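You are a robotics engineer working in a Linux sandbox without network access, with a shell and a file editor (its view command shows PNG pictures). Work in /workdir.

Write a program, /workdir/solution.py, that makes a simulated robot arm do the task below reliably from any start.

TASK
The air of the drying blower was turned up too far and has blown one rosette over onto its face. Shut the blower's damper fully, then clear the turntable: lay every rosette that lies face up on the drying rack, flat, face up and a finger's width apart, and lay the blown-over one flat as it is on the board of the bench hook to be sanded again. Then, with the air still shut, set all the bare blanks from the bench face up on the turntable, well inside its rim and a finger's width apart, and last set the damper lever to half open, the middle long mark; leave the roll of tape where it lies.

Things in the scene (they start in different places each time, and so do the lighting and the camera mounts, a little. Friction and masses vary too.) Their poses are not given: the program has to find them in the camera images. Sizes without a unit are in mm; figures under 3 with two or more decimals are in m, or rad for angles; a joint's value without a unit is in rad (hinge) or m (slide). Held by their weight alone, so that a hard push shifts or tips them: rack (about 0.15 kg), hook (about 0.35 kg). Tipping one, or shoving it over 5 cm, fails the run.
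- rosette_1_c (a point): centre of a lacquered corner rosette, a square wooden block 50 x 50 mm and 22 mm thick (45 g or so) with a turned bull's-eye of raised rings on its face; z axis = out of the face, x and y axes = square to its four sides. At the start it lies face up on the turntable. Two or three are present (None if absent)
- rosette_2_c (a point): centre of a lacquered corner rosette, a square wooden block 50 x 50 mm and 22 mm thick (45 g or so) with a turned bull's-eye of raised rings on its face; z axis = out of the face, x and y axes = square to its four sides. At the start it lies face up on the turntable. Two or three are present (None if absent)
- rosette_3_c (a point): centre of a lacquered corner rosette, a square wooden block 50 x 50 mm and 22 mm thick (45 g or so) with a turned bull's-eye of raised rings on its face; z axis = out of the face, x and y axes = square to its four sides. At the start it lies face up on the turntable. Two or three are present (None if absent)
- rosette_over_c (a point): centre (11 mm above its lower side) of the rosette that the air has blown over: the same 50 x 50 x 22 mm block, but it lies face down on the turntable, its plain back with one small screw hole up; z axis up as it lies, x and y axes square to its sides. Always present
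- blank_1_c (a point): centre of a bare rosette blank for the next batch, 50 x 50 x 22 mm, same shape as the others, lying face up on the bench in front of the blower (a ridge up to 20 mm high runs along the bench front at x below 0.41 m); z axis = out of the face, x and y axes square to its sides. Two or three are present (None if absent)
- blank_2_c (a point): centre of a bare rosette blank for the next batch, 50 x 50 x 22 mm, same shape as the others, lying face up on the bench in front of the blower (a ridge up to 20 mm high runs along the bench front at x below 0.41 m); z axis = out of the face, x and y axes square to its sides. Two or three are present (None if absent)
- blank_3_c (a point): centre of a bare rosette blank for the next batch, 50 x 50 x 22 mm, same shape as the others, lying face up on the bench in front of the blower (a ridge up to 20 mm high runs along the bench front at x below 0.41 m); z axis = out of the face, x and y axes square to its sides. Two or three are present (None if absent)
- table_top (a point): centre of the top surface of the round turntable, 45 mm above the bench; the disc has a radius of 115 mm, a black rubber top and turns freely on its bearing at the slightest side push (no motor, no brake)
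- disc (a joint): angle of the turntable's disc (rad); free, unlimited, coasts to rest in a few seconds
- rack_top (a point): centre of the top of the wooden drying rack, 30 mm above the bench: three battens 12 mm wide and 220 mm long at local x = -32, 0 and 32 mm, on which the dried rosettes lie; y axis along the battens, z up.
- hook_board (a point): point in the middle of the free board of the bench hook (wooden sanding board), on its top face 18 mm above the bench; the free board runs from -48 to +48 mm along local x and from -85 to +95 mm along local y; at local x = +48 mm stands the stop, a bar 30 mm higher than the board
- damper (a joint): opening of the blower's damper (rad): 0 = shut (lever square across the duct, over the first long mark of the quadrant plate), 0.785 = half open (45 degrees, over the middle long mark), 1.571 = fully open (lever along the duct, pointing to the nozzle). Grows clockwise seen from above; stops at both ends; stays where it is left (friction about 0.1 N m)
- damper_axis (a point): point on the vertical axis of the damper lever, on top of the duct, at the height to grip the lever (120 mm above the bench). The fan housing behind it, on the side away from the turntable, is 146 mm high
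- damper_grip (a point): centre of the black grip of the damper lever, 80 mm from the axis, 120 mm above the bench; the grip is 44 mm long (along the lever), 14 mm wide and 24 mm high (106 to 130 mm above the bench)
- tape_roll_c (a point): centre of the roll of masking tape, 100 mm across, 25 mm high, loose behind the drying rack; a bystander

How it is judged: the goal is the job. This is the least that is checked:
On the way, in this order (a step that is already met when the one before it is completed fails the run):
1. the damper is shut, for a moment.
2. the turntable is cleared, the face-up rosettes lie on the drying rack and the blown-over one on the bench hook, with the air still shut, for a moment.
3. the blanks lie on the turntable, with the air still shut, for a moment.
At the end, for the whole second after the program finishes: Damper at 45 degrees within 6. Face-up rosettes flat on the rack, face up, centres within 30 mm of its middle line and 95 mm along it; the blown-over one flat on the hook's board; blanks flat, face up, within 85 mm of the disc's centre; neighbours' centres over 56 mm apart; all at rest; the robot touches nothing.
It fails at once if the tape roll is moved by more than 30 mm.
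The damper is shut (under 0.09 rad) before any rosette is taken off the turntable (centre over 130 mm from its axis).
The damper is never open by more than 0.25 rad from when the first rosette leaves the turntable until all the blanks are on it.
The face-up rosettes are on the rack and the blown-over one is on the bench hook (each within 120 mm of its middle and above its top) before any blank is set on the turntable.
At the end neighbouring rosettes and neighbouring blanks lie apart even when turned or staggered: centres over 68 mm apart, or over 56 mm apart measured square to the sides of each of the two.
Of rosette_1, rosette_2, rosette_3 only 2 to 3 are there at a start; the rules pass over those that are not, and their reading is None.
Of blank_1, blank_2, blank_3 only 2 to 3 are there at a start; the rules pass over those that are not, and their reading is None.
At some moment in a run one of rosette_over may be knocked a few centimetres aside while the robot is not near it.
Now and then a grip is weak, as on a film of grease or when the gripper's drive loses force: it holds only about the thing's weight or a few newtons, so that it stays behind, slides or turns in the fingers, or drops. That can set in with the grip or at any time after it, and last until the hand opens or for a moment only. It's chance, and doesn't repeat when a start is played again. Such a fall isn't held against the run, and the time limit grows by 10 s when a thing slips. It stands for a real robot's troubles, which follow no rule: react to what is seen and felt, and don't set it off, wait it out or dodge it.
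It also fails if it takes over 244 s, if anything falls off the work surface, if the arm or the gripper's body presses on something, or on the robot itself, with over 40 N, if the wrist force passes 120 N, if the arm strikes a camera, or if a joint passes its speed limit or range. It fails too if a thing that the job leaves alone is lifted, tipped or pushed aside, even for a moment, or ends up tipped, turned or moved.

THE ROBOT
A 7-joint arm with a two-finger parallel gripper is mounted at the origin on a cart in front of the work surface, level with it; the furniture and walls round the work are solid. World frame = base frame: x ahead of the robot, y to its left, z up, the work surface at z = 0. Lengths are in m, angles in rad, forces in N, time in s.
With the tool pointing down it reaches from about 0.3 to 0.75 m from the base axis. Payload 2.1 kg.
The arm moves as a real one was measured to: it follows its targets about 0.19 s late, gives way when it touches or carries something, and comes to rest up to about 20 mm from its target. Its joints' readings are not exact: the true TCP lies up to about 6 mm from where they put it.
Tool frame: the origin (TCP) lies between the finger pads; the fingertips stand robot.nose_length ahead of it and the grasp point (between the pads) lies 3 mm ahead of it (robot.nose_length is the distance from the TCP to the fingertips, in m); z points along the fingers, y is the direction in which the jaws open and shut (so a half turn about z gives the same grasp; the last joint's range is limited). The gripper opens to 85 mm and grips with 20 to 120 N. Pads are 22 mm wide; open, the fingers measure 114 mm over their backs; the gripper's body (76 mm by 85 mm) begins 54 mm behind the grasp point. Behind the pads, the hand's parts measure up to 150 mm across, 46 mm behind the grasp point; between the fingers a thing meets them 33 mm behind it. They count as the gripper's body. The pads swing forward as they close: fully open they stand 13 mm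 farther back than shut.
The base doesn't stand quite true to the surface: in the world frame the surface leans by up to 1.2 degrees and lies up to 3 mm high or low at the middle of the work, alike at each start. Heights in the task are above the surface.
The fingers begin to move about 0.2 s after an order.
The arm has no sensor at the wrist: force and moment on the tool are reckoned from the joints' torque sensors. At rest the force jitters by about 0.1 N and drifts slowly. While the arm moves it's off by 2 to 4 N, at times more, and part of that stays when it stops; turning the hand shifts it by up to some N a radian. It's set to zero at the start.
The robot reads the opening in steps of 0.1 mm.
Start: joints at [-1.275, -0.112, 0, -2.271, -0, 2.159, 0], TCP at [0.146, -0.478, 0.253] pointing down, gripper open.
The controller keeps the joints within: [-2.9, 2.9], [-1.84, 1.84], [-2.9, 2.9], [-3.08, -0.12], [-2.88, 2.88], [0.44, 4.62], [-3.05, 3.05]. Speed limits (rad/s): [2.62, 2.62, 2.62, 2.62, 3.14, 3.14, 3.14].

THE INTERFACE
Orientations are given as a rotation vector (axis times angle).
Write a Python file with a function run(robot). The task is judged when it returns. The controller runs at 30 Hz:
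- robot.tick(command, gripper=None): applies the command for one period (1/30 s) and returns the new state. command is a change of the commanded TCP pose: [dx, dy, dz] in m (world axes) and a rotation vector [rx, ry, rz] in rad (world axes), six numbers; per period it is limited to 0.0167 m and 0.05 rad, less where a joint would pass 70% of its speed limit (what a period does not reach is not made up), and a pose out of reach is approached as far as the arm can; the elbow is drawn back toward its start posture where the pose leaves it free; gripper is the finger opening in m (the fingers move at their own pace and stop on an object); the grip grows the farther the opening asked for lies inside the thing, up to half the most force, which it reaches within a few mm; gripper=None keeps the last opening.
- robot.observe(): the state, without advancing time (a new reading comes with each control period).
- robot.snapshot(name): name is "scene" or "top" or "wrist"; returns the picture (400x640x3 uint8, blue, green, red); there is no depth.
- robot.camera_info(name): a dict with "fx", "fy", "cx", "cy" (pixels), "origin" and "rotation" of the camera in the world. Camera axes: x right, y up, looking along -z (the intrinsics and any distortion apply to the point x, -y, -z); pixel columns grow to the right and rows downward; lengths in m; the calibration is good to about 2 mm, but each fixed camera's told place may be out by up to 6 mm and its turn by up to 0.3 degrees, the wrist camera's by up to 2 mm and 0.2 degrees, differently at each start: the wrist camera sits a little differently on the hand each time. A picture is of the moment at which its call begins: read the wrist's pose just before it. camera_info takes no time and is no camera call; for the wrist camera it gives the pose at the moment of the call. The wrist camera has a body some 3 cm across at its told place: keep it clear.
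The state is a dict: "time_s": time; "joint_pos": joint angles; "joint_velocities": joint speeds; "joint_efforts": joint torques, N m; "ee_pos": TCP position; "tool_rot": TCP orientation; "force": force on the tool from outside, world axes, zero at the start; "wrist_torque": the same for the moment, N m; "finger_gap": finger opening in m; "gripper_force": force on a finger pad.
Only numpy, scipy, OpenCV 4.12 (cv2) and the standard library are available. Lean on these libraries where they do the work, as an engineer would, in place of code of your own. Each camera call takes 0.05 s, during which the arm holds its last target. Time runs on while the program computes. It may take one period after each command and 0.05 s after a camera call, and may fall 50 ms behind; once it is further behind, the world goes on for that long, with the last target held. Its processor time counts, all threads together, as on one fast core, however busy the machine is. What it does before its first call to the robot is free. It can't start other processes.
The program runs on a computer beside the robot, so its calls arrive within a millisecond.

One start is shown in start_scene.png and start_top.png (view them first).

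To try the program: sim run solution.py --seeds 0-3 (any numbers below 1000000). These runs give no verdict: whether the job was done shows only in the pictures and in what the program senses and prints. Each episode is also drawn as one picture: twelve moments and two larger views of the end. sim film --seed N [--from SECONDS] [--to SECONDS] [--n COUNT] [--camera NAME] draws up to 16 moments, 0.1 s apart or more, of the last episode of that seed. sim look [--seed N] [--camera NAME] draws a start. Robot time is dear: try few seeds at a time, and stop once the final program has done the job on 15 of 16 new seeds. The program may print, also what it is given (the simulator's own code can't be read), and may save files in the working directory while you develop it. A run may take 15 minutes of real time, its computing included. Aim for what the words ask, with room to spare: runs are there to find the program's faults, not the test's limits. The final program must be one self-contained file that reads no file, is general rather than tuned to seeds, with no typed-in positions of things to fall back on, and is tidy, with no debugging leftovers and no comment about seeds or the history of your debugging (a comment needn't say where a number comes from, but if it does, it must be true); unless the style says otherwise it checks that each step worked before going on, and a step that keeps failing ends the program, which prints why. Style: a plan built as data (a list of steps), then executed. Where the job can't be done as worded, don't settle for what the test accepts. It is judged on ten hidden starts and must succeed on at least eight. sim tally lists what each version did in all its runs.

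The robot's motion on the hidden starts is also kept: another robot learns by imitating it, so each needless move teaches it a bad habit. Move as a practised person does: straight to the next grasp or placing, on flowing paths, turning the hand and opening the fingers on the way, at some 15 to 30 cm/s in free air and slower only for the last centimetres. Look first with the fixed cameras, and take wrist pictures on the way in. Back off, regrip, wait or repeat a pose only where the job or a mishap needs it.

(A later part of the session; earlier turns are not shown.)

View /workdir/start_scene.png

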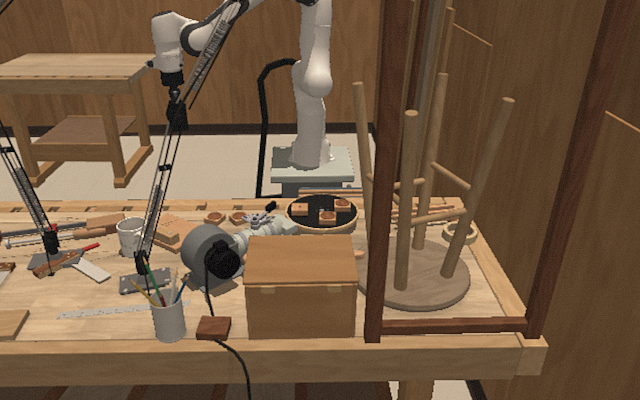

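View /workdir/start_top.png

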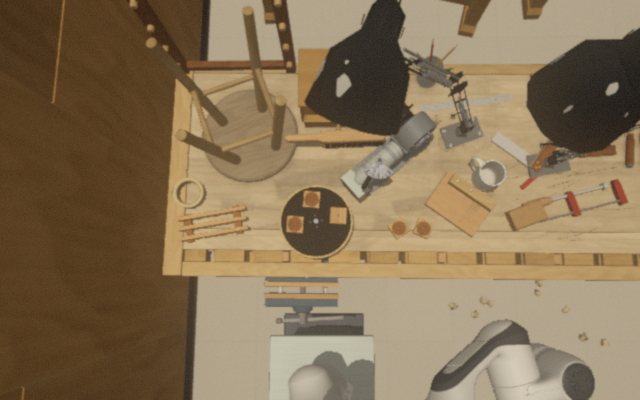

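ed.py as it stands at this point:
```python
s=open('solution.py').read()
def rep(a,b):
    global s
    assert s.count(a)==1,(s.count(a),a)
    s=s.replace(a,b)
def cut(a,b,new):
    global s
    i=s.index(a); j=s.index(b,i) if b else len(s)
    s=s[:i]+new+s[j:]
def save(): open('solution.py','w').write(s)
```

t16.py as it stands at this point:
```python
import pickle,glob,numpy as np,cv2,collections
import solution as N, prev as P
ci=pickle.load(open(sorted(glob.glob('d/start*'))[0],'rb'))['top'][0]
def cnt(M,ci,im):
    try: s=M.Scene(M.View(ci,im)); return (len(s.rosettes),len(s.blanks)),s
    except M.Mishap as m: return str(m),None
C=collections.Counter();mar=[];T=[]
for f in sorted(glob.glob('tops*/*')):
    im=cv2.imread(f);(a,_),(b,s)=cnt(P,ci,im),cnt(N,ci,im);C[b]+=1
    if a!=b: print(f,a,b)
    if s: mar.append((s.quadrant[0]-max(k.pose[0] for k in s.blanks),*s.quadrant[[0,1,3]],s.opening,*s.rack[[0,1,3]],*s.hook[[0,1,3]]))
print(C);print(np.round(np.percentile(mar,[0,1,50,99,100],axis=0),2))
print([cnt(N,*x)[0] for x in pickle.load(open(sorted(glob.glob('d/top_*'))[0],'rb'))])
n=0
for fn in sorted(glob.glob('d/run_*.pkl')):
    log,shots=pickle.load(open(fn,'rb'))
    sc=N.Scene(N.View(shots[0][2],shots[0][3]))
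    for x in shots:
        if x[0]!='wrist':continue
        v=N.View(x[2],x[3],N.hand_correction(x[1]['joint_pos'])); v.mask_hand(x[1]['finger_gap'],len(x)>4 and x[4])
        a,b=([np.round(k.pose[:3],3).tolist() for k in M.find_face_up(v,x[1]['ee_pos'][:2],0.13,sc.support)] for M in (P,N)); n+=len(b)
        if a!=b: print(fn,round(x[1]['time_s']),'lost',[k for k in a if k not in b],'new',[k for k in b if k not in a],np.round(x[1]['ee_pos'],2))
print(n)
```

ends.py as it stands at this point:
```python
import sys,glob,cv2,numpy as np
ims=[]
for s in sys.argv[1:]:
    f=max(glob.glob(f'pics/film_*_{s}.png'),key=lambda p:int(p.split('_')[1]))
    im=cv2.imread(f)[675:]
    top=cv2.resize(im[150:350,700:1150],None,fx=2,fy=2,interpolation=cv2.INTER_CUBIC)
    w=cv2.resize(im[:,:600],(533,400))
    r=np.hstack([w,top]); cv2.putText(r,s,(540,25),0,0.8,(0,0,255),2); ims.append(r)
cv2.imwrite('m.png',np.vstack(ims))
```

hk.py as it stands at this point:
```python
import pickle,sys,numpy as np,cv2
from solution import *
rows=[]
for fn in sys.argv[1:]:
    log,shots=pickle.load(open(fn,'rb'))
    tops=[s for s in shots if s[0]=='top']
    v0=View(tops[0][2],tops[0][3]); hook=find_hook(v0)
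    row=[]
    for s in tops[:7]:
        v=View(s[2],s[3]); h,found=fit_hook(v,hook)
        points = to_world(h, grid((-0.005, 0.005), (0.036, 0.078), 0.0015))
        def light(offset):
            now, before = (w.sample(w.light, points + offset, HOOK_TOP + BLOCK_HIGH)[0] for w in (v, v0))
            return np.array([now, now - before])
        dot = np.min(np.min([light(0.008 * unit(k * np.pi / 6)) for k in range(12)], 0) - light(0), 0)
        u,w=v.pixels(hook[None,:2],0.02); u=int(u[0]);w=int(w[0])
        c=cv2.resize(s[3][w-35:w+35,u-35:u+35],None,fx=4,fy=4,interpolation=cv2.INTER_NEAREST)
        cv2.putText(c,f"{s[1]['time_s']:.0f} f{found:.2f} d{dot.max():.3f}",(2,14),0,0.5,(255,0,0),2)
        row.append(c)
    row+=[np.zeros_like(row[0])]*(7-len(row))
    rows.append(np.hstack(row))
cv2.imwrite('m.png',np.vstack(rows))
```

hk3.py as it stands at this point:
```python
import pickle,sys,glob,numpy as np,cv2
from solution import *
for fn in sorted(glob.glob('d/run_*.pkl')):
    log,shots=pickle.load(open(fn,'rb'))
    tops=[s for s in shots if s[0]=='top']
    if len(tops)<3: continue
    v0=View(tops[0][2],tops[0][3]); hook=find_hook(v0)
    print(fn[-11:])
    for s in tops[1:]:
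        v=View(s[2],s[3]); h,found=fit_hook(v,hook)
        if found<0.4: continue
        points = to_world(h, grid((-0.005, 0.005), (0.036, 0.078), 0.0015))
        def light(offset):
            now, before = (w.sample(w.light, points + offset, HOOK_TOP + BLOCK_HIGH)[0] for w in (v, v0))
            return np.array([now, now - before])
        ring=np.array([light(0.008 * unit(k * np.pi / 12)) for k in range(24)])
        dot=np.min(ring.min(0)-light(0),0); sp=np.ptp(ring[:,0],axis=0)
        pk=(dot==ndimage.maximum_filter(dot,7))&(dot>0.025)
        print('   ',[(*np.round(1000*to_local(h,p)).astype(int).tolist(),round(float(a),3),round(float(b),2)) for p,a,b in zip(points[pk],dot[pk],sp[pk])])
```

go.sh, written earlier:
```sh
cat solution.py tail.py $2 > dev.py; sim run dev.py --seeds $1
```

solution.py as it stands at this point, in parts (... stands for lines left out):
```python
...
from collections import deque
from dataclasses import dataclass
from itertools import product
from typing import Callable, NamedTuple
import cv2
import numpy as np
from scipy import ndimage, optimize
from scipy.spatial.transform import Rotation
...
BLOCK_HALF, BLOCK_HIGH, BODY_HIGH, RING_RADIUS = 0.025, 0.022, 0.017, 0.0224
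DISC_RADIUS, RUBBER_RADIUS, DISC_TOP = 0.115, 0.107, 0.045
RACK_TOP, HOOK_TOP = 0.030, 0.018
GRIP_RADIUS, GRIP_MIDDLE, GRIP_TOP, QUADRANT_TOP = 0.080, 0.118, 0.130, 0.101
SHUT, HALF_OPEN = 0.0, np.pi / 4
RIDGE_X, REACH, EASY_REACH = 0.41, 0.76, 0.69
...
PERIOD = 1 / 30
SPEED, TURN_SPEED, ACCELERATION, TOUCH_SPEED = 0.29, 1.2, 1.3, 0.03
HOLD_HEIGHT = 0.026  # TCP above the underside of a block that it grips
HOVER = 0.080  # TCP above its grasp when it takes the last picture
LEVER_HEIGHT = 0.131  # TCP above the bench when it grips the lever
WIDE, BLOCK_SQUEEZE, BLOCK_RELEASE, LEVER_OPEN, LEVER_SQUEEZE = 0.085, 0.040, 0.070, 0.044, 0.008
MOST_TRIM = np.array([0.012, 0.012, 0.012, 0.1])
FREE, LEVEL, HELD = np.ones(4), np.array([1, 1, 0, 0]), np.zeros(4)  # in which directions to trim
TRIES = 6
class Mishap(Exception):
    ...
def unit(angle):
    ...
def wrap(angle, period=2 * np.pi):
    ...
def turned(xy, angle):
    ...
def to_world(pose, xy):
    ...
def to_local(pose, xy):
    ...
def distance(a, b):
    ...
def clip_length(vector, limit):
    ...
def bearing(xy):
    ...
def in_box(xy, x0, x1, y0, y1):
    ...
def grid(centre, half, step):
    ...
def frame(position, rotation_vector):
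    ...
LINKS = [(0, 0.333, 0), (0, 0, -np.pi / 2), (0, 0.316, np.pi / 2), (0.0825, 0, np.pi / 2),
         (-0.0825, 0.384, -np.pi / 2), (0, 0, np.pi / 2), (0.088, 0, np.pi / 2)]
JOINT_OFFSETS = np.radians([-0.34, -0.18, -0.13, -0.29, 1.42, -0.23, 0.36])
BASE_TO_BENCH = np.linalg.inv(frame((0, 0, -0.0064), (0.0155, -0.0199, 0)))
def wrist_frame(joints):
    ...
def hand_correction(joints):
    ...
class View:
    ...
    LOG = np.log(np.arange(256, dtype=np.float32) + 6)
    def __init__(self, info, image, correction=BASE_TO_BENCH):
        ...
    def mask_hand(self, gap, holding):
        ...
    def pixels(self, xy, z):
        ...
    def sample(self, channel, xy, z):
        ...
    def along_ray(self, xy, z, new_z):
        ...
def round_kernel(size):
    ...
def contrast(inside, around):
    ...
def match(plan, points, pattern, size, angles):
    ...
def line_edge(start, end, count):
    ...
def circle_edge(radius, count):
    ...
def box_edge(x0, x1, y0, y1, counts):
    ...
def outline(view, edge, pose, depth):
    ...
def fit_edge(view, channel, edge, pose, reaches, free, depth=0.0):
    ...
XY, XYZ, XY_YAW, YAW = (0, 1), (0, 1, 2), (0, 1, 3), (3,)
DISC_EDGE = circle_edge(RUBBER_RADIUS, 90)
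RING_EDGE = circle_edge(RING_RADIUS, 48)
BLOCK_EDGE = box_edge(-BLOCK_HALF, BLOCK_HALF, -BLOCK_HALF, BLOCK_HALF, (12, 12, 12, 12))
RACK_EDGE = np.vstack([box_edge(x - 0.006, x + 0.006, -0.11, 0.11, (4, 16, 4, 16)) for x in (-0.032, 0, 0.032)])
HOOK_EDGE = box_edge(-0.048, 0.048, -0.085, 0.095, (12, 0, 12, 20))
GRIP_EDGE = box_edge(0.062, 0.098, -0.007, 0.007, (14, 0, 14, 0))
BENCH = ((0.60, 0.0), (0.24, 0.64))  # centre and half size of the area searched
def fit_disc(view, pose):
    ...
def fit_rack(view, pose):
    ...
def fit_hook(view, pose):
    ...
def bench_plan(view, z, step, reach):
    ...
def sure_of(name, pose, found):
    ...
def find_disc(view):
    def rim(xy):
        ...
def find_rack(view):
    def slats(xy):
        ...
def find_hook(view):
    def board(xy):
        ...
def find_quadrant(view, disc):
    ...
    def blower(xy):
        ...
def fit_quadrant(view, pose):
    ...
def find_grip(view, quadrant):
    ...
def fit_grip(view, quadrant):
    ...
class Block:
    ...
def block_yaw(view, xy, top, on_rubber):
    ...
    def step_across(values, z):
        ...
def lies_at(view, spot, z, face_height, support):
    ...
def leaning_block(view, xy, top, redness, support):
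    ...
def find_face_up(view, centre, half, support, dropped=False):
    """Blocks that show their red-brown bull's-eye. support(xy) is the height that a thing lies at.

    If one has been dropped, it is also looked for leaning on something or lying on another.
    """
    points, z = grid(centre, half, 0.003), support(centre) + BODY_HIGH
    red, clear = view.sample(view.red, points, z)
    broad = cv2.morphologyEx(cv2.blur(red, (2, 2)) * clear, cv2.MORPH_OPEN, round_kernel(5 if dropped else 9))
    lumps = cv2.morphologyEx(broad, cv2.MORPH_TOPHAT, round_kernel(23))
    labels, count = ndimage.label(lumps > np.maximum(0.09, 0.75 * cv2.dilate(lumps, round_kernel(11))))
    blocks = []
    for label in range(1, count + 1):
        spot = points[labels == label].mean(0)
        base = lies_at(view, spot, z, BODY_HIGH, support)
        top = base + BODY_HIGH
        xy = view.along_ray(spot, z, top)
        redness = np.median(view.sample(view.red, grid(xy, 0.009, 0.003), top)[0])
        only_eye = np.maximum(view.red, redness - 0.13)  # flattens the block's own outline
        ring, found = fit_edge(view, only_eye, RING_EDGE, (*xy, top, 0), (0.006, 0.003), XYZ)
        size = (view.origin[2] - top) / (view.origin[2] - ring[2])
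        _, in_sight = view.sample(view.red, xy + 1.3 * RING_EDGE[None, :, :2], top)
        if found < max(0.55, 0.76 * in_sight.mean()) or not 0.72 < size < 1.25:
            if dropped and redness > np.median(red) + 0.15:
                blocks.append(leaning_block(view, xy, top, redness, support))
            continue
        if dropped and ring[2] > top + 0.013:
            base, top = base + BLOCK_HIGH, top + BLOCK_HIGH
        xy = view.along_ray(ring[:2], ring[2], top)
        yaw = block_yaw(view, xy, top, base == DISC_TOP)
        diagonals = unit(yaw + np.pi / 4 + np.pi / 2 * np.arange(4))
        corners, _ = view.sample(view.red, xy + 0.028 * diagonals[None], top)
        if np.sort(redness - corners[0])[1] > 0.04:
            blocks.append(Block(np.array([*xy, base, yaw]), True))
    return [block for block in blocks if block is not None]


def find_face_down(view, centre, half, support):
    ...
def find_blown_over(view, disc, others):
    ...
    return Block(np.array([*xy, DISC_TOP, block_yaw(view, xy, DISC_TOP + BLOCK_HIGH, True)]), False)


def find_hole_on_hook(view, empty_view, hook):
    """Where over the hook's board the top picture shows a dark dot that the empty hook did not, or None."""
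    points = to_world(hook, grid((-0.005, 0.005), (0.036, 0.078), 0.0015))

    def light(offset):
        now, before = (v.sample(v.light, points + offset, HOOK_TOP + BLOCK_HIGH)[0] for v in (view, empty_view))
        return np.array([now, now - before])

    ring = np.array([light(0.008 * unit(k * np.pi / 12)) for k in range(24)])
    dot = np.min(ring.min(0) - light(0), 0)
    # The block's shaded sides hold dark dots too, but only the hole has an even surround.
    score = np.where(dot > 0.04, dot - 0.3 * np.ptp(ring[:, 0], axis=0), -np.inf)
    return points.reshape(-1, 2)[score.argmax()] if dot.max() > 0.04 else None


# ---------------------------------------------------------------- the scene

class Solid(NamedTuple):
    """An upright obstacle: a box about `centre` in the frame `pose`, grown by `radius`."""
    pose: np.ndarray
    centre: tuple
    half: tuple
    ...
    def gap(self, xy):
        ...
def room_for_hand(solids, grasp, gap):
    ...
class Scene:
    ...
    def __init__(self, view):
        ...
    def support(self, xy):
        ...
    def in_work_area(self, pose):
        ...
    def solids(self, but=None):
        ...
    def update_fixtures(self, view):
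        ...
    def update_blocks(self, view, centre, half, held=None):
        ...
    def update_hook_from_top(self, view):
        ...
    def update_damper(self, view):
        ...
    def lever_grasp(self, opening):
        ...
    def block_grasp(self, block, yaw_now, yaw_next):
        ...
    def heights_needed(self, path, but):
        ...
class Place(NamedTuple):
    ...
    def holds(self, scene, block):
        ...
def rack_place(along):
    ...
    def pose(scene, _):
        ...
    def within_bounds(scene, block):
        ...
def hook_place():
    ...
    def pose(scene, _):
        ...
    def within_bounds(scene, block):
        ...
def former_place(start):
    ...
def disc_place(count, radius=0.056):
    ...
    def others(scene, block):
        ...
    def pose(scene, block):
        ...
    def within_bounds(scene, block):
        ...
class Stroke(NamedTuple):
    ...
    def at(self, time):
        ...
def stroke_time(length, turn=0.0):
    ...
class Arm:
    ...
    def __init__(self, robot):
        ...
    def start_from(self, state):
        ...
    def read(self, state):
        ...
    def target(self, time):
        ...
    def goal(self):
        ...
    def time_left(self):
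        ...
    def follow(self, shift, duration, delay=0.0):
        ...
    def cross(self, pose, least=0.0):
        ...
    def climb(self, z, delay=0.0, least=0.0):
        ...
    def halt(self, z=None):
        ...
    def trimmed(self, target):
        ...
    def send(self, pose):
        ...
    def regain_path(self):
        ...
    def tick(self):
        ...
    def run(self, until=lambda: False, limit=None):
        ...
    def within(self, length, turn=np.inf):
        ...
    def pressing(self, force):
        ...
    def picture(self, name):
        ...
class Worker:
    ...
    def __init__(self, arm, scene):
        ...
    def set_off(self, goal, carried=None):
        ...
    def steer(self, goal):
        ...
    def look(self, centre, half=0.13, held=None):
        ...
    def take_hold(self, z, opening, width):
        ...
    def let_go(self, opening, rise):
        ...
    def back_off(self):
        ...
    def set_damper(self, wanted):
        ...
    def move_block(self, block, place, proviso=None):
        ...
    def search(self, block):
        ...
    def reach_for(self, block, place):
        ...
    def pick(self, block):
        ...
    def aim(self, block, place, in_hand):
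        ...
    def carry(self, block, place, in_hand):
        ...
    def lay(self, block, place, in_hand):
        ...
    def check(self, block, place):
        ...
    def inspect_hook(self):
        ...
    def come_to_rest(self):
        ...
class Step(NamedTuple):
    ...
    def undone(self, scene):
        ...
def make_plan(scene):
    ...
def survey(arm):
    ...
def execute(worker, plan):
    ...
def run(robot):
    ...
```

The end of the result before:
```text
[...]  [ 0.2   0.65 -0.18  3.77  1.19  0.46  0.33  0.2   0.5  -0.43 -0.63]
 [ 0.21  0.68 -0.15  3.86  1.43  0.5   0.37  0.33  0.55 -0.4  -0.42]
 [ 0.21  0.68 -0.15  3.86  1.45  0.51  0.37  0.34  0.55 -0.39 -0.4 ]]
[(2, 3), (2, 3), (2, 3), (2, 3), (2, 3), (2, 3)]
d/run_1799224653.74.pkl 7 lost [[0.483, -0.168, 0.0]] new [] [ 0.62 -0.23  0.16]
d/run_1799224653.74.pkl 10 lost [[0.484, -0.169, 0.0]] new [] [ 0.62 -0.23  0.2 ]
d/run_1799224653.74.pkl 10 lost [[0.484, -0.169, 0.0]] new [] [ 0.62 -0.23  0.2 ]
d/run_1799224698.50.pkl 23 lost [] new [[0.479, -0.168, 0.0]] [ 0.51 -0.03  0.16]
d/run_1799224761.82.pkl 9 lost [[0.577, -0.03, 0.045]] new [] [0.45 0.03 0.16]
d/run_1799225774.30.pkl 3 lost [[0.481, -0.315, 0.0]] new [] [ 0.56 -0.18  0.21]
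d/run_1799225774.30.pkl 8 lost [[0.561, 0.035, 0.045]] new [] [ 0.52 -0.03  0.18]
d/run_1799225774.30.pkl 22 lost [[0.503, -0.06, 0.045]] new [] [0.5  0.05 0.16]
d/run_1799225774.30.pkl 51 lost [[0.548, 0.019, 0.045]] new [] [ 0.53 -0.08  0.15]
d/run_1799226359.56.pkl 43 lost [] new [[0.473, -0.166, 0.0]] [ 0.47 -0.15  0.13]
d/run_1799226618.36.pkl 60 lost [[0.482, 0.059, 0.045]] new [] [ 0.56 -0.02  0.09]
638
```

```bash
cd /workdir && python3 - <<'E'
from ed import *
rep("""        _, in_sight = view.sample(view.red, xy + 1.3 * RING_EDGE[None, :, :2], top)
        if found < max(0.55, 0.76 * in_sight.mean()) or not 0.72 < size < 1.25:
""","""        if found < 0.55 or not 0.72 < size < 1.25:
""")
rep("""        if np.sort(redness - corners[0])[1] > 0.04:
""","""        # Glare can wash the colour out, so a ring that is found whole need stand out less from the corners.
        if np.sort(redness - corners[0])[1] > (0.04 if found > 0.76 else 0.10):
""")
save()
E
python3 t16.py; awk 'length>120' solution.py; diff prev.py solution.py
```

```text
tops/33.png (2, 3) (2, 2)
tops2/348.png (3, 3) (3, 2)
tops2/381.png (2, 3) (2, 2)
tops2/417.png (3, 3) (3, 2)
tops2/447.png 2 face-up rosettes and 4 blanks are seen (2, 3)
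tops2/450.png (2, 3) (2, 2)
Counter({(2, 2): 58, (3, 3): 52, (3, 2): 48, (2, 3): 42})
[[ 0.18  0.62 -0.21  3.69  0.93  0.41  0.28  0.03  0.47 -0.46 -0.79]
 [ 0.18  0.62 -0.21  3.69  0.94  0.42  0.29  0.04  0.47 -0.46 -0.77]
 [ 0.2   0.65 -0.18  3.77  1.19  0.46  0.33  0.2   0.5  -0.43 -0.63]
 [ 0.21  0.68 -0.15  3.86  1.43  0.5   0.37  0.33  0.55 -0.4  -0.42]
 [ 0.21  0.68 -0.15  3.86  1.45  0.51  0.37  0.34  0.55 -0.39 -0.4 ]]
[(2, 3), (2, 3), (2, 3), (2, 3), (2, 3), (2, 3)]
d/run_1799226359.56.pkl 43 lost [] new [[0.473, -0.166, 0.0]] [ 0.47 -0.15  0.13]
646
441c441
<         if found < 0.55 or not 0.75 < size < 1.25:
---
>         if found < 0.55 or not 0.72 < size < 1.25:
451c451,452
<         if np.sort(redness - corners[0])[1] > 0.08:
---
>         # Glare can wash the colour out, so a ring that is found whole need stand out less from the corners.
>         if np.sort(redness - corners[0])[1] > (0.04 if found > 0.76 else 0.10):
543c544
<         self.blanks = [block for block in face_up if block.pose[2] == 0]
---
>         self.blanks = [block for block in face_up if block.pose[2] == 0 and block.pose[0] < self.quadrant[0]]
694c695
<         return in_box(to_local(scene.hook, block.pose[:2]), -0.021, 0.025, -0.055, 0.065)
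---
>         return in_box(to_local(scene.hook, block.pose[:2]), -0.021, 0.032, -0.055, 0.065)
```

```bash
cd /workdir && cat > t17.py <<'E'
import pickle,glob,numpy as np,cv2
from solution import *
ci=pickle.load(open(sorted(glob.glob('d/start*'))[0],'rb'))['top'][0]
A=[];B=[]
for f in sorted(glob.glob('tops*/*')):
    im=cv2.imread(f);v=View(ci,im);s=Scene(v)
    u,w=(int(k[0]) for k in v.pixels(s.disc[None,:2],0.045))
    if len(s.blanks)==2: A.append(im[w-22:w+42,u+35:u+150])
    if len(s.rosettes)==2: B.append(im[w-36:w+36,u-36:u+36])
def mont(T,n):
    T=T+[T[0]*0]*(-len(T)%n); return np.vstack([np.hstack(T[i:i+n]) for i in range(0,len(T),n)])
a,b=mont(A,11),mont(B,17)
b=np.pad(b,((0,0),(0,a.shape[1]-b.shape[1]),(0,0)))
cv2.imwrite('m.png',np.vstack([a,b]))
E
python3 t17.py
```

View /workdir/m.png

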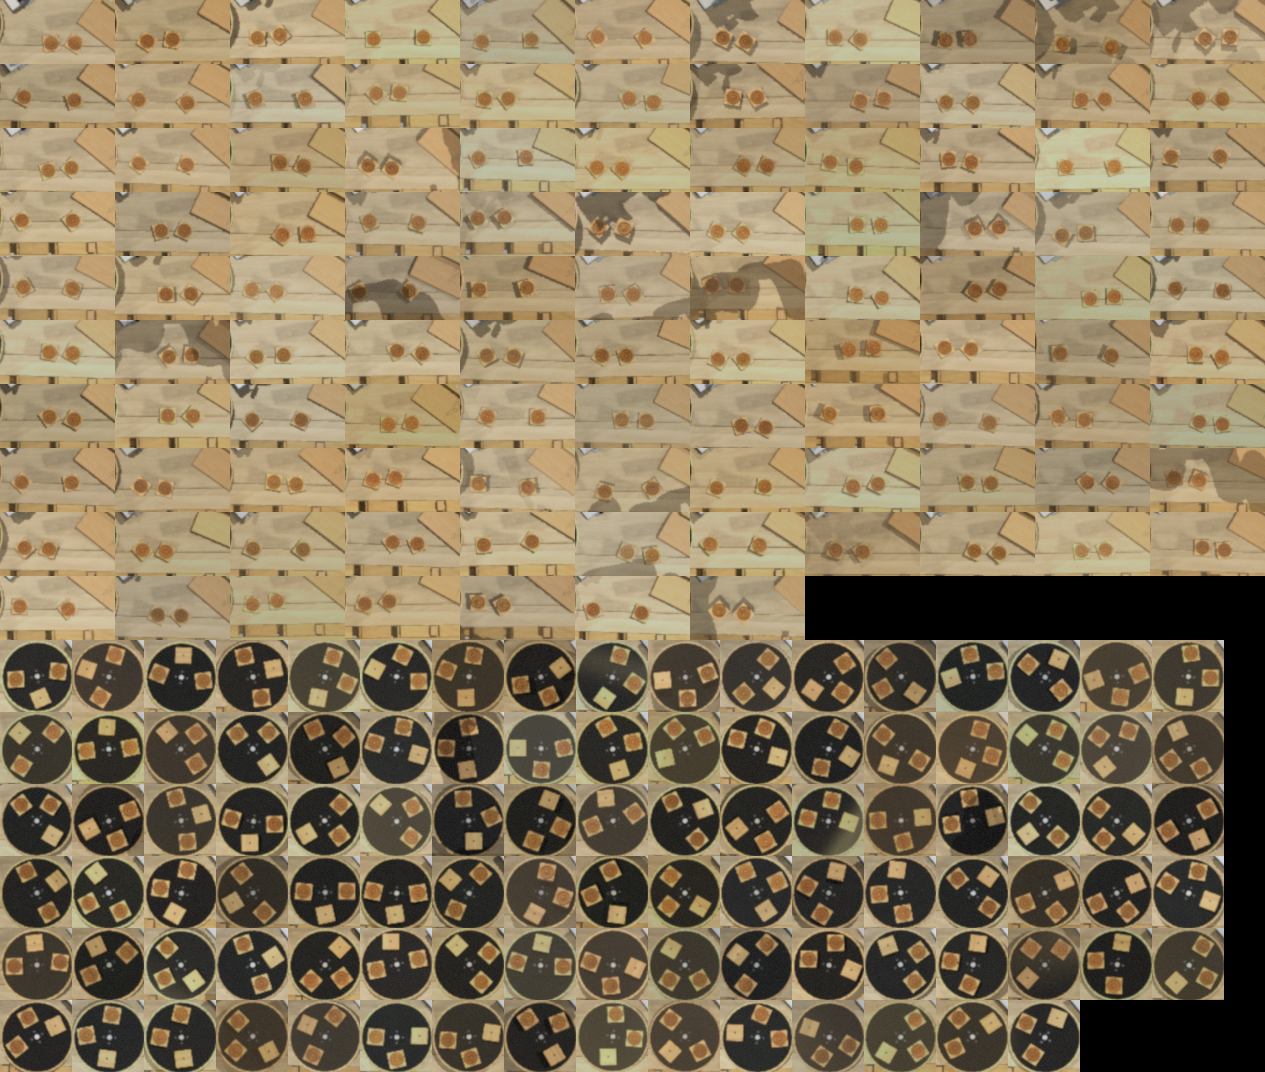

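```bash
cd /workdir && sim run solution.py --seeds 500-503 | grep -v "inspect\|come to rest\|drawn"; python3 ends.py 500 501 502 503
```

View /workdir/m.png

```text
seed 500: ran (52.89 s, 0.29 s of it while the program computed)
  peaks (forces smoothed over 0.04 s; joint_speed as a share of its limit): {'wrist_N': 11.64, 'joint_speed': 0.49}
  printed:
      6.7 s  shut the damper: done
     13.7 s  lay rosette 1 on the rack: done
     20.5 s  lay rosette 2 on the rack: done
     28.2 s  lay the blown-over rosette on the bench hook: done
     34.7 s  set blank 1 on the turntable: done
     40.6 s  set blank 2 on the turntable: done
     46.1 s  set blank 3 on the turntable: done
     51.3 s  set the damper half open: done
    The job is done.
seed 501: ran (74.5 s, 0.33 s of it while the program computed)
  peaks (forces smoothed over 0.04 s; joint_speed as a share of its limit): {'wrist_N': 10.61, 'joint_speed': 0.41}
  printed:
      7.0 s  shut the damper: done
     13.4 s  lay rosette 1 on the rack: done
     19.5 s  lay rosette 2 on the rack: done
     25.7 s  lay rosette 3 on the rack: done
     32.6 s  lay the blown-over rosette on the bench hook: done
     41.4 s  set blank 1 on the turntable: an earlier step has come undone
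     42.6 s  lay the blown-over rosette on the bench hook: done
     49.0 s  set blank 1 on the turntable: done
     51.2 s  lay the blown-over rosette on the bench hook: done
     57.9 s  set blank 2 on the turntable: done
     59.6 s  lay the blown-over rosette on the bench hook: done
     65.6 s  set blank 3 on the turntable: done
     67.6 s  lay the blown-over rosette on the bench hook: done
     72.9 s  set the damper half open: done
    The job is done.
seed 502: ran (51.98 s, 0.19 s of it while the program computed)
  peaks (forces smoothed over 0.04 s; joint_speed as a share of its limit): {'wrist_N': 9.95, 'joint_speed': 0.51}
  printed:
      6.8 s  shut the damper: done
     13.5 s  lay rosette 1 on the rack: done
     19.7 s  lay rosette 2 on the rack: done
     26.2 s  lay rosette 3 on the rack: done
     32.9 s  lay the blown-over rosette on the bench hook: done
     39.4 s  set blank 1 on the turntable: done
     45.7 s  set blank 2 on the turntable: done
     50.4 s  set the damper half open: done
    The job is done.
seed 503: ran (57.63 s, 0.21 s of it while the program computed)
  peaks (forces smoothed over 0.04 s; joint_speed as a share of its limit): {'wrist_N': 10.5, 'joint_speed': 0.46}
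  printed:
      6.5 s  shut the damper: done
     12.9 s  lay rosette 1 on the rack: done
     19.3 s  lay rosette 2 on the rack: done
     25.4 s  lay rosette 3 on the rack: done
     32.8 s  lay the blown-over rosette on the bench hook: done
     39.6 s  set blank 1 on the turntable: done
     45.9 s  set blank 2 on the turntable: done
     51.2 s  set blank 3 on the turntable: done
     56.0 s  set the damper half open: done
    The job is done.
4 run
```

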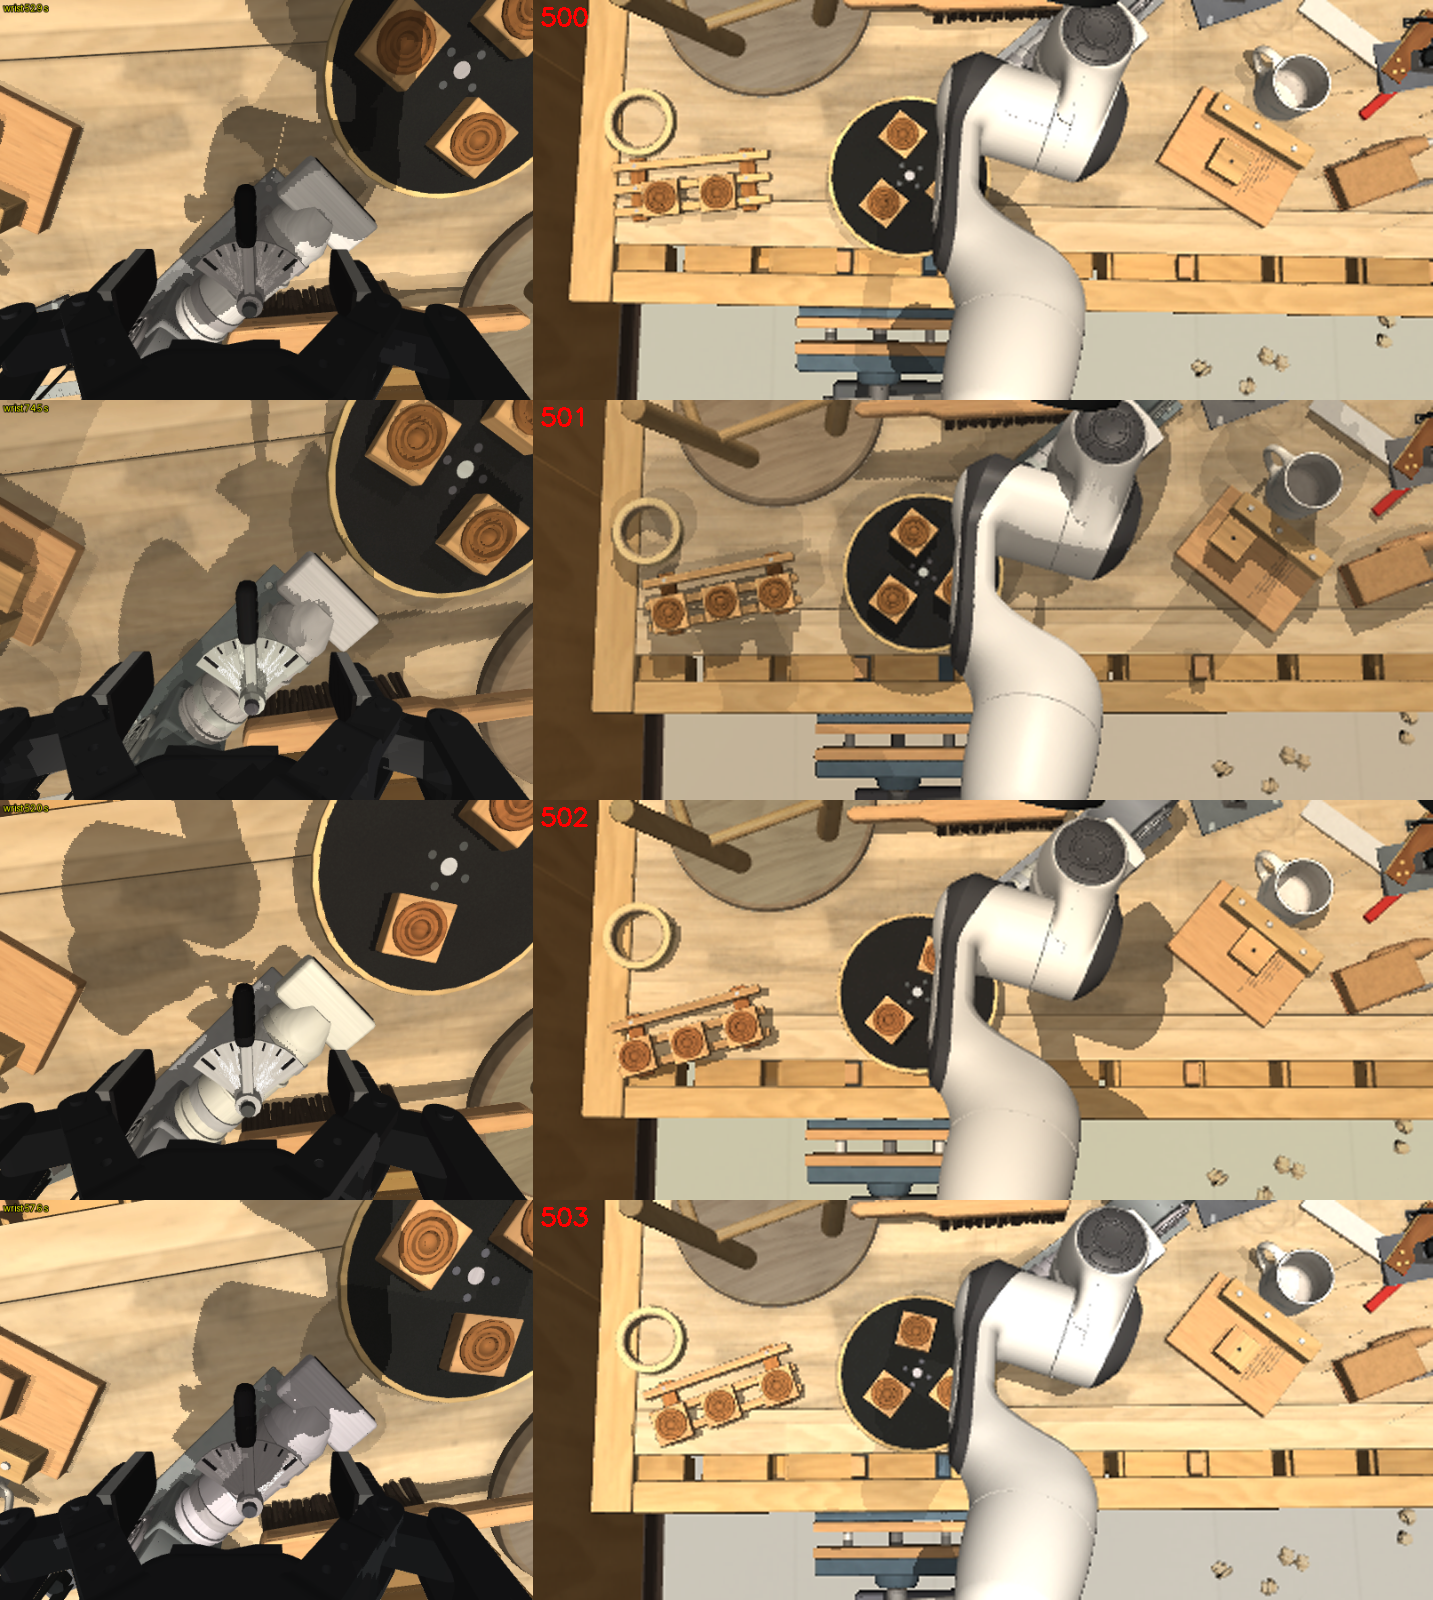

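```bash
cd /workdir && sh go.sh 501 | tail -22; f=$(ls d/run_*|tail -1); python3 hk.py $f; sed -i 's/sorted(glob.glob(.d\/run_\*.pkl.))/sorted(glob.glob("d\/run_*.pkl"))[int(sys.argv[1]):]/' hk3.py; python3 hk3.py -1
```

View /workdir/m.png

```text
     19.5 s  lay rosette 2 on the rack: done
     25.7 s  lay rosette 3 on the rack: done
     32.6 s  lay the blown-over rosette on the bench hook: done
     41.0 s  set blank 1 on the turntable: an earlier step has come undone
     42.2 s  lay the blown-over rosette on the bench hook: done
     48.7 s  set blank 1 on the turntable: done
     48.8 s  inspect the bench hook: done
     50.8 s  lay the blown-over rosette on the bench hook: done
     57.2 s  set blank 2 on the turntable: done
     57.3 s  inspect the bench hook: done
     59.1 s  lay the blown-over rosette on the bench hook: done
     64.6 s  set blank 3 on the turntable: done
     64.6 s  inspect the bench hook: done
     66.3 s  lay the blown-over rosette on the bench hook: done
     71.6 s  set the damper half open: done
     71.9 s  come to rest: done
     71.9 s  inspect the bench hook: done
    The job is done.
    rack [[-14, 1], [-15, 77], [-17, -75]] hook [16, 47] disc [[55, 8], [-35, 45], [-22, -51]] damper 44.7
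    d/run_1799229889.98.pkl
seed 501 drawn, picture: /workdir/pics/film_54_501.png
1 run
9889.98.pkl
    [(16, 47, 0.039, 0.03)]
    [(16, 47, 0.041, 0.03)]
    [(16, 47, 0.029, 0.04)]
    [(16, 47, 0.039, 0.03)]
    [(-15, 49, 0.027, 0.4), (-14, 38, 0.025, 0.46), (16, 47, 0.037, 0.03)]
    [(16, 47, 0.047, 0.03)]
    [(16, 47, 0.038, 0.03)]
```

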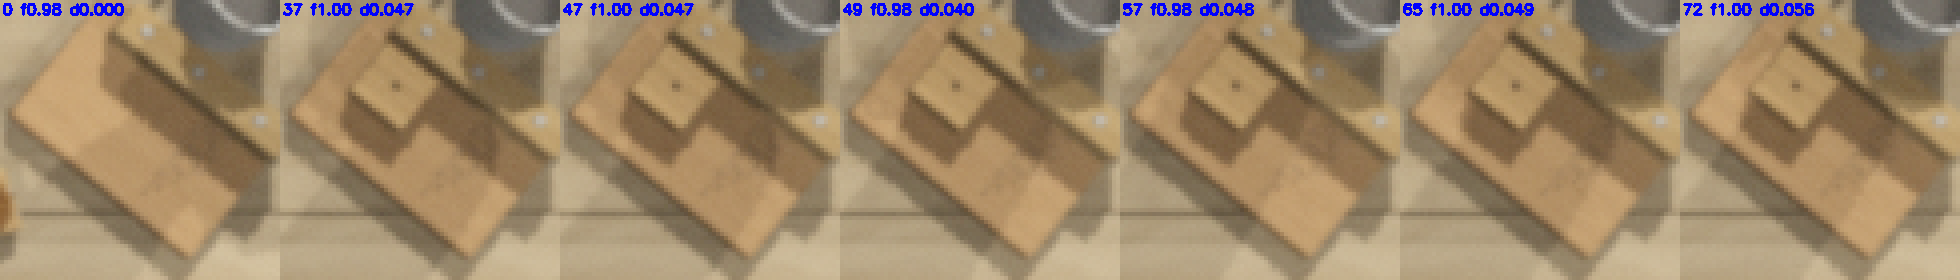

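```bash
cd /workdir && cat > hk4.py <<'E'
import pickle,sys,glob,numpy as np,cv2
from solution import *
for fn in sorted(glob.glob('d/run_*.pkl')):
    log,shots=pickle.load(open(fn,'rb'))
    tops=[s for s in shots if s[0]=='top']
    if len(tops)<2: continue
    v0=View(tops[0][2],tops[0][3]); hook=find_hook(v0)
    out=[]
    for s in tops[1:]:
        v=View(s[2],s[3]); h,found=fit_hook(v,hook)
        if found<0.4: continue
        points = to_world(h, grid((-0.005, 0.005), (0.036, 0.078), 0.0015))
        def dots(w):
            ring=np.array([w.sample(w.light,points+0.008*unit(k*np.pi/12),HOOK_TOP+BLOCK_HIGH)[0] for k in range(24)])
            return ring.min(0)-w.sample(w.light,points,HOOK_TOP+BLOCK_HIGH)[0],np.ptp(ring,axis=0)
        (d,sp),(d0,_)=dots(v),dots(v0)
        dot=d-np.maximum(ndimage.maximum_filter(d0,3),0)
        sc=np.where(dot>0.04,dot-0.3*sp,-9+dot); i=sc.argmax()
        out.append((*np.round(1000*to_local(h,points.reshape(-1,2)[i])).astype(int).tolist(),round(float(dot.ravel()[i]),3)))
    print(fn[-11:],out)
E
python3 hk4.py
```

```text
4335.31.pkl [(21, 9, 0.009)]
4354.56.pkl [(-17, 59, 0.108)]
4653.74.pkl [(-26, 19, 0.005), (-26, 19, 0.005)]
4698.50.pkl [(-1, 8, 0.094), (-1, 8, 0.092), (1, 8, 0.086), (-1, 8, 0.086)]
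4720.45.pkl [(19, -10, 0.11), (19, -10, 0.108), (21, -10, 0.109), (19, -10, 0.101)]
4761.82.pkl [(-7, 5, 0.114), (-7, 5, 0.108)]
5011.60.pkl [(9, -22, 0.013), (9, -22, 0.011)]
5038.45.pkl [(-14, -22, 0.007), (-38, -56, 0.008)]
5042.97.pkl [(-24, 20, 0.005), (-15, -28, 0.006)]
5678.31.pkl [(12, 24, 0.076), (23, 43, 0.083), (23, 41, 0.079), (23, 43, 0.081)]
5709.44.pkl [(-32, 67, 0.01), (-1, 7, 0.095), (-1, 7, 0.093), (-1, 7, 0.093)]
5732.71.pkl [(-9, -62, 0.006), (1, 7, 0.111), (2, 7, 0.105), (2, 7, 0.107)]
5774.30.pkl [(2, 7, 0.091), (2, 7, 0.094), (2, 7, 0.091), (2, 7, 0.093)]
5864.29.pkl [(-27, 20, 0.012), (14, -26, 0.016)]
5903.99.pkl [(-1, 9, 0.102), (-1, 9, 0.095), (-1, 9, 0.103), (-1, 9, 0.101)]
5945.94.pkl [(-26, 17, 0.006), (4, 5, 0.071), (4, 5, 0.079), (4, 7, 0.073)]
6331.20.pkl [(-2, 9, 0.116), (-2, 9, 0.124), (-4, 9, 0.112), (-2, 9, 0.112), (-4, 9, 0.112)]
6344.40.pkl [(21, 4, 0.133), (21, 5, 0.118), (21, 4, 0.122), (21, 4, 0.114), (21, 5, 0.12)]
6359.56.pkl [(-2, 8, 0.122), (-1, 9, 0.109), (7, -28, 0.142), (7, -28, 0.15), (7, -28, 0.144)]
6369.06.pkl [(-35, 38, 0.008), (1, 5, 0.087), (1, 5, 0.078), (1, 5, 0.091), (1, 5, 0.08), (1, 5, 0.083)]
6618.36.pkl [(19, 5, 0.11), (18, 4, 0.11), (19, 5, 0.11), (19, 5, 0.112), (19, 8, 0.093), (18, 8, 0.081)]
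6634.72.pkl [(-4, 4, 0.063)]
7000.03.pkl [(-1, 7, 0.091), (-1, 7, 0.097), (-1, 8, 0.108), (-1, 8, 0.107), (-1, 8, 0.106), (-1, 8, 0.095)]
9889.98.pkl [(16, 47, 0.159), (16, 47, 0.155), (16, 47, 0.15), (16, 47, 0.157), (16, 47, 0.157), (16, 47, 0.16), (16, 47, 0.163)]
```

```bash
cd /workdir && python3 - <<'E'
from ed import *
cut("    def light(offset):","# ---------------------------------------------------------------- the scene",'''    def dots(v):
        """How much darker each point is than all of a ring about it, and how uneven that ring is."""
        offsets = [0, *(0.008 * unit(np.arange(24) * np.pi / 12))]
        middle, *ring = (v.sample(v.light, points + offset, HOOK_TOP + BLOCK_HIGH)[0] for offset in offsets)
        return np.min(ring, 0) - middle, np.ptp(ring, axis=0)

    (now, uneven), (before, _) = dots(view), dots(empty_view)
    new = now - np.maximum(ndimage.maximum_filter(before, 3), 0) > 0.035
    # The block's shaded sides hold dark dots too, but only the hole has an even surround.
    return points.reshape(-1, 2)[np.where(new, now - 0.3 * uneven, -np.inf).argmax()] if new.any() else None


''')
save()
E
python3 hk2.py; sim run solution.py --seeds 504-507 | grep -v "inspect\|come to rest\|drawn"; python3 ends.py 504 505 506 507
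```

View /workdir/m.png

```text
4653.74.pkl [None, None]
4698.50.pkl [(-1, 8), (-1, 8), (1, 8), (-1, 8)]
4720.45.pkl [(19, -10), (19, -10), (21, -10), (19, -10)]
4761.82.pkl [(-7, 5), (-7, 5), 'hid', 'hid']
5011.60.pkl [None, None]
5038.45.pkl [None, None]
5042.97.pkl [None, None]
5678.31.pkl [(12, 24), (23, 43), (23, 41), (23, 43)]
5709.44.pkl [None, (-1, 7), (-1, 7), (-1, 7)]
5732.71.pkl [None, (1, 7), (2, 7), (2, 7)]
5774.30.pkl [(2, 7), (2, 7), (2, 7), (2, 7)]
5864.29.pkl [None, None]
5903.99.pkl [(-1, 9), (-1, 9), (-1, 9), (-1, 9)]
5945.94.pkl [None, (4, 5), (4, 5), (4, 7)]
6331.20.pkl [(-2, 9), (-2, 9), (-4, 9), (-2, 9), (-4, 9)]
6344.40.pkl [(21, 4), (21, 5), (21, 4), (21, 5), (21, 5)]
6359.56.pkl [(-2, 8), (-1, 9), (7, -28), (7, -28), (7, -28)]
6369.06.pkl [None, (1, 5), (1, 5), (1, 5), (1, 5), (1, 5)]
6618.36.pkl [(19, 5), (18, 4), (19, 5), (19, 5), (19, 8), (18, 8)]
7000.03.pkl [(-1, 7), (-1, 7), (-1, 8), (-1, 8), (-1, 8), (-1, 8)]
9889.98.pkl [(16, 47), (16, 47), (16, 47), (16, 47), (16, 47), (16, 47), (16, 47)]
seed 504: ran (60.03 s, 0.23 s of it while the program computed)
  peaks (forces smoothed over 0.04 s; joint_speed as a share of its limit): {'wrist_N': 13.49, 'joint_speed': 0.51}
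  printed:
      7.0 s  shut the damper: done
     13.2 s  lay rosette 1 on the rack: done
     20.0 s  lay rosette 2 on the rack: done
     26.5 s  lay rosette 3 on the rack: done
     34.0 s  lay the blown-over rosette on the bench hook: done
     41.3 s  set blank 1 on the turntable: done
     47.8 s  set blank 2 on the turntable: done
     53.5 s  set blank 3 on the turntable: done
     58.4 s  set the damper half open: done
    The job is done.
seed 505: ran (52.66 s, 0.34 s of it while the program computed)
  peaks (forces smoothed over 0.04 s; joint_speed as a share of its limit): {'wrist_N': 11.41, 'joint_speed': 0.49}
  printed:
      7.1 s  shut the damper: done
     14.0 s  lay rosette 1 on the rack: done
     20.9 s  lay rosette 2 on the rack: done
     27.7 s  lay rosette 3 on the rack: done
     34.6 s  lay the blown-over rosette on the bench hook: done
     40.9 s  set blank 1 on the turntable: done
     46.3 s  set blank 2 on the turntable: done
     51.1 s  set the damper half open: done
    The job is done.
seed 506: ran (57.73 s, 0.4 s of it while the program computed)
  peaks (forces smoothed over 0.04 s; joint_speed as a share of its limit): {'wrist_N': 13.05, 'joint_speed': 0.54}
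  printed:
      7.1 s  shut the damper: done
     13.7 s  lay rosette 1 on the rack: done
     20.2 s  lay rosette 2 on the rack: done
     26.2 s  lay rosette 3 on the rack: done
     32.9 s  lay the blown-over rosette on the bench hook: done
     39.1 s  set blank 1 on the turntable: done
     45.5 s  set blank 2 on the turntable: done
     51.1 s  set blank 3 on the turntable: done
     56.1 s  set the damper half open: done
    The job is done.
seed 507: ran (67.1 s, 0.27 s of it while the program computed)
  peaks (forces smoothed over 0.04 s; joint_speed as a share of its limit): {'wrist_N': 11.27, 'joint_speed': 0.46}
  printed:
      7.1 s  shut the damper: done
     13.8 s  lay rosette 1 on the rack: done
     20.9 s  lay rosette 2 on the rack: done
     27.5 s  lay rosette 3 on the rack: done
     34.2 s  lay the blown-over rosette on the bench hook: done
     41.2 s  set blank 1 on the turntable: done
     47.5 s  lay the blown-over rosette on the bench hook: done
     53.8 s  set blank 2 on the turntable: done
     60.5 s  set blank 3 on the turntable: done
     65.5 s  set the damper half open: done
    The job is done.
4 run
```

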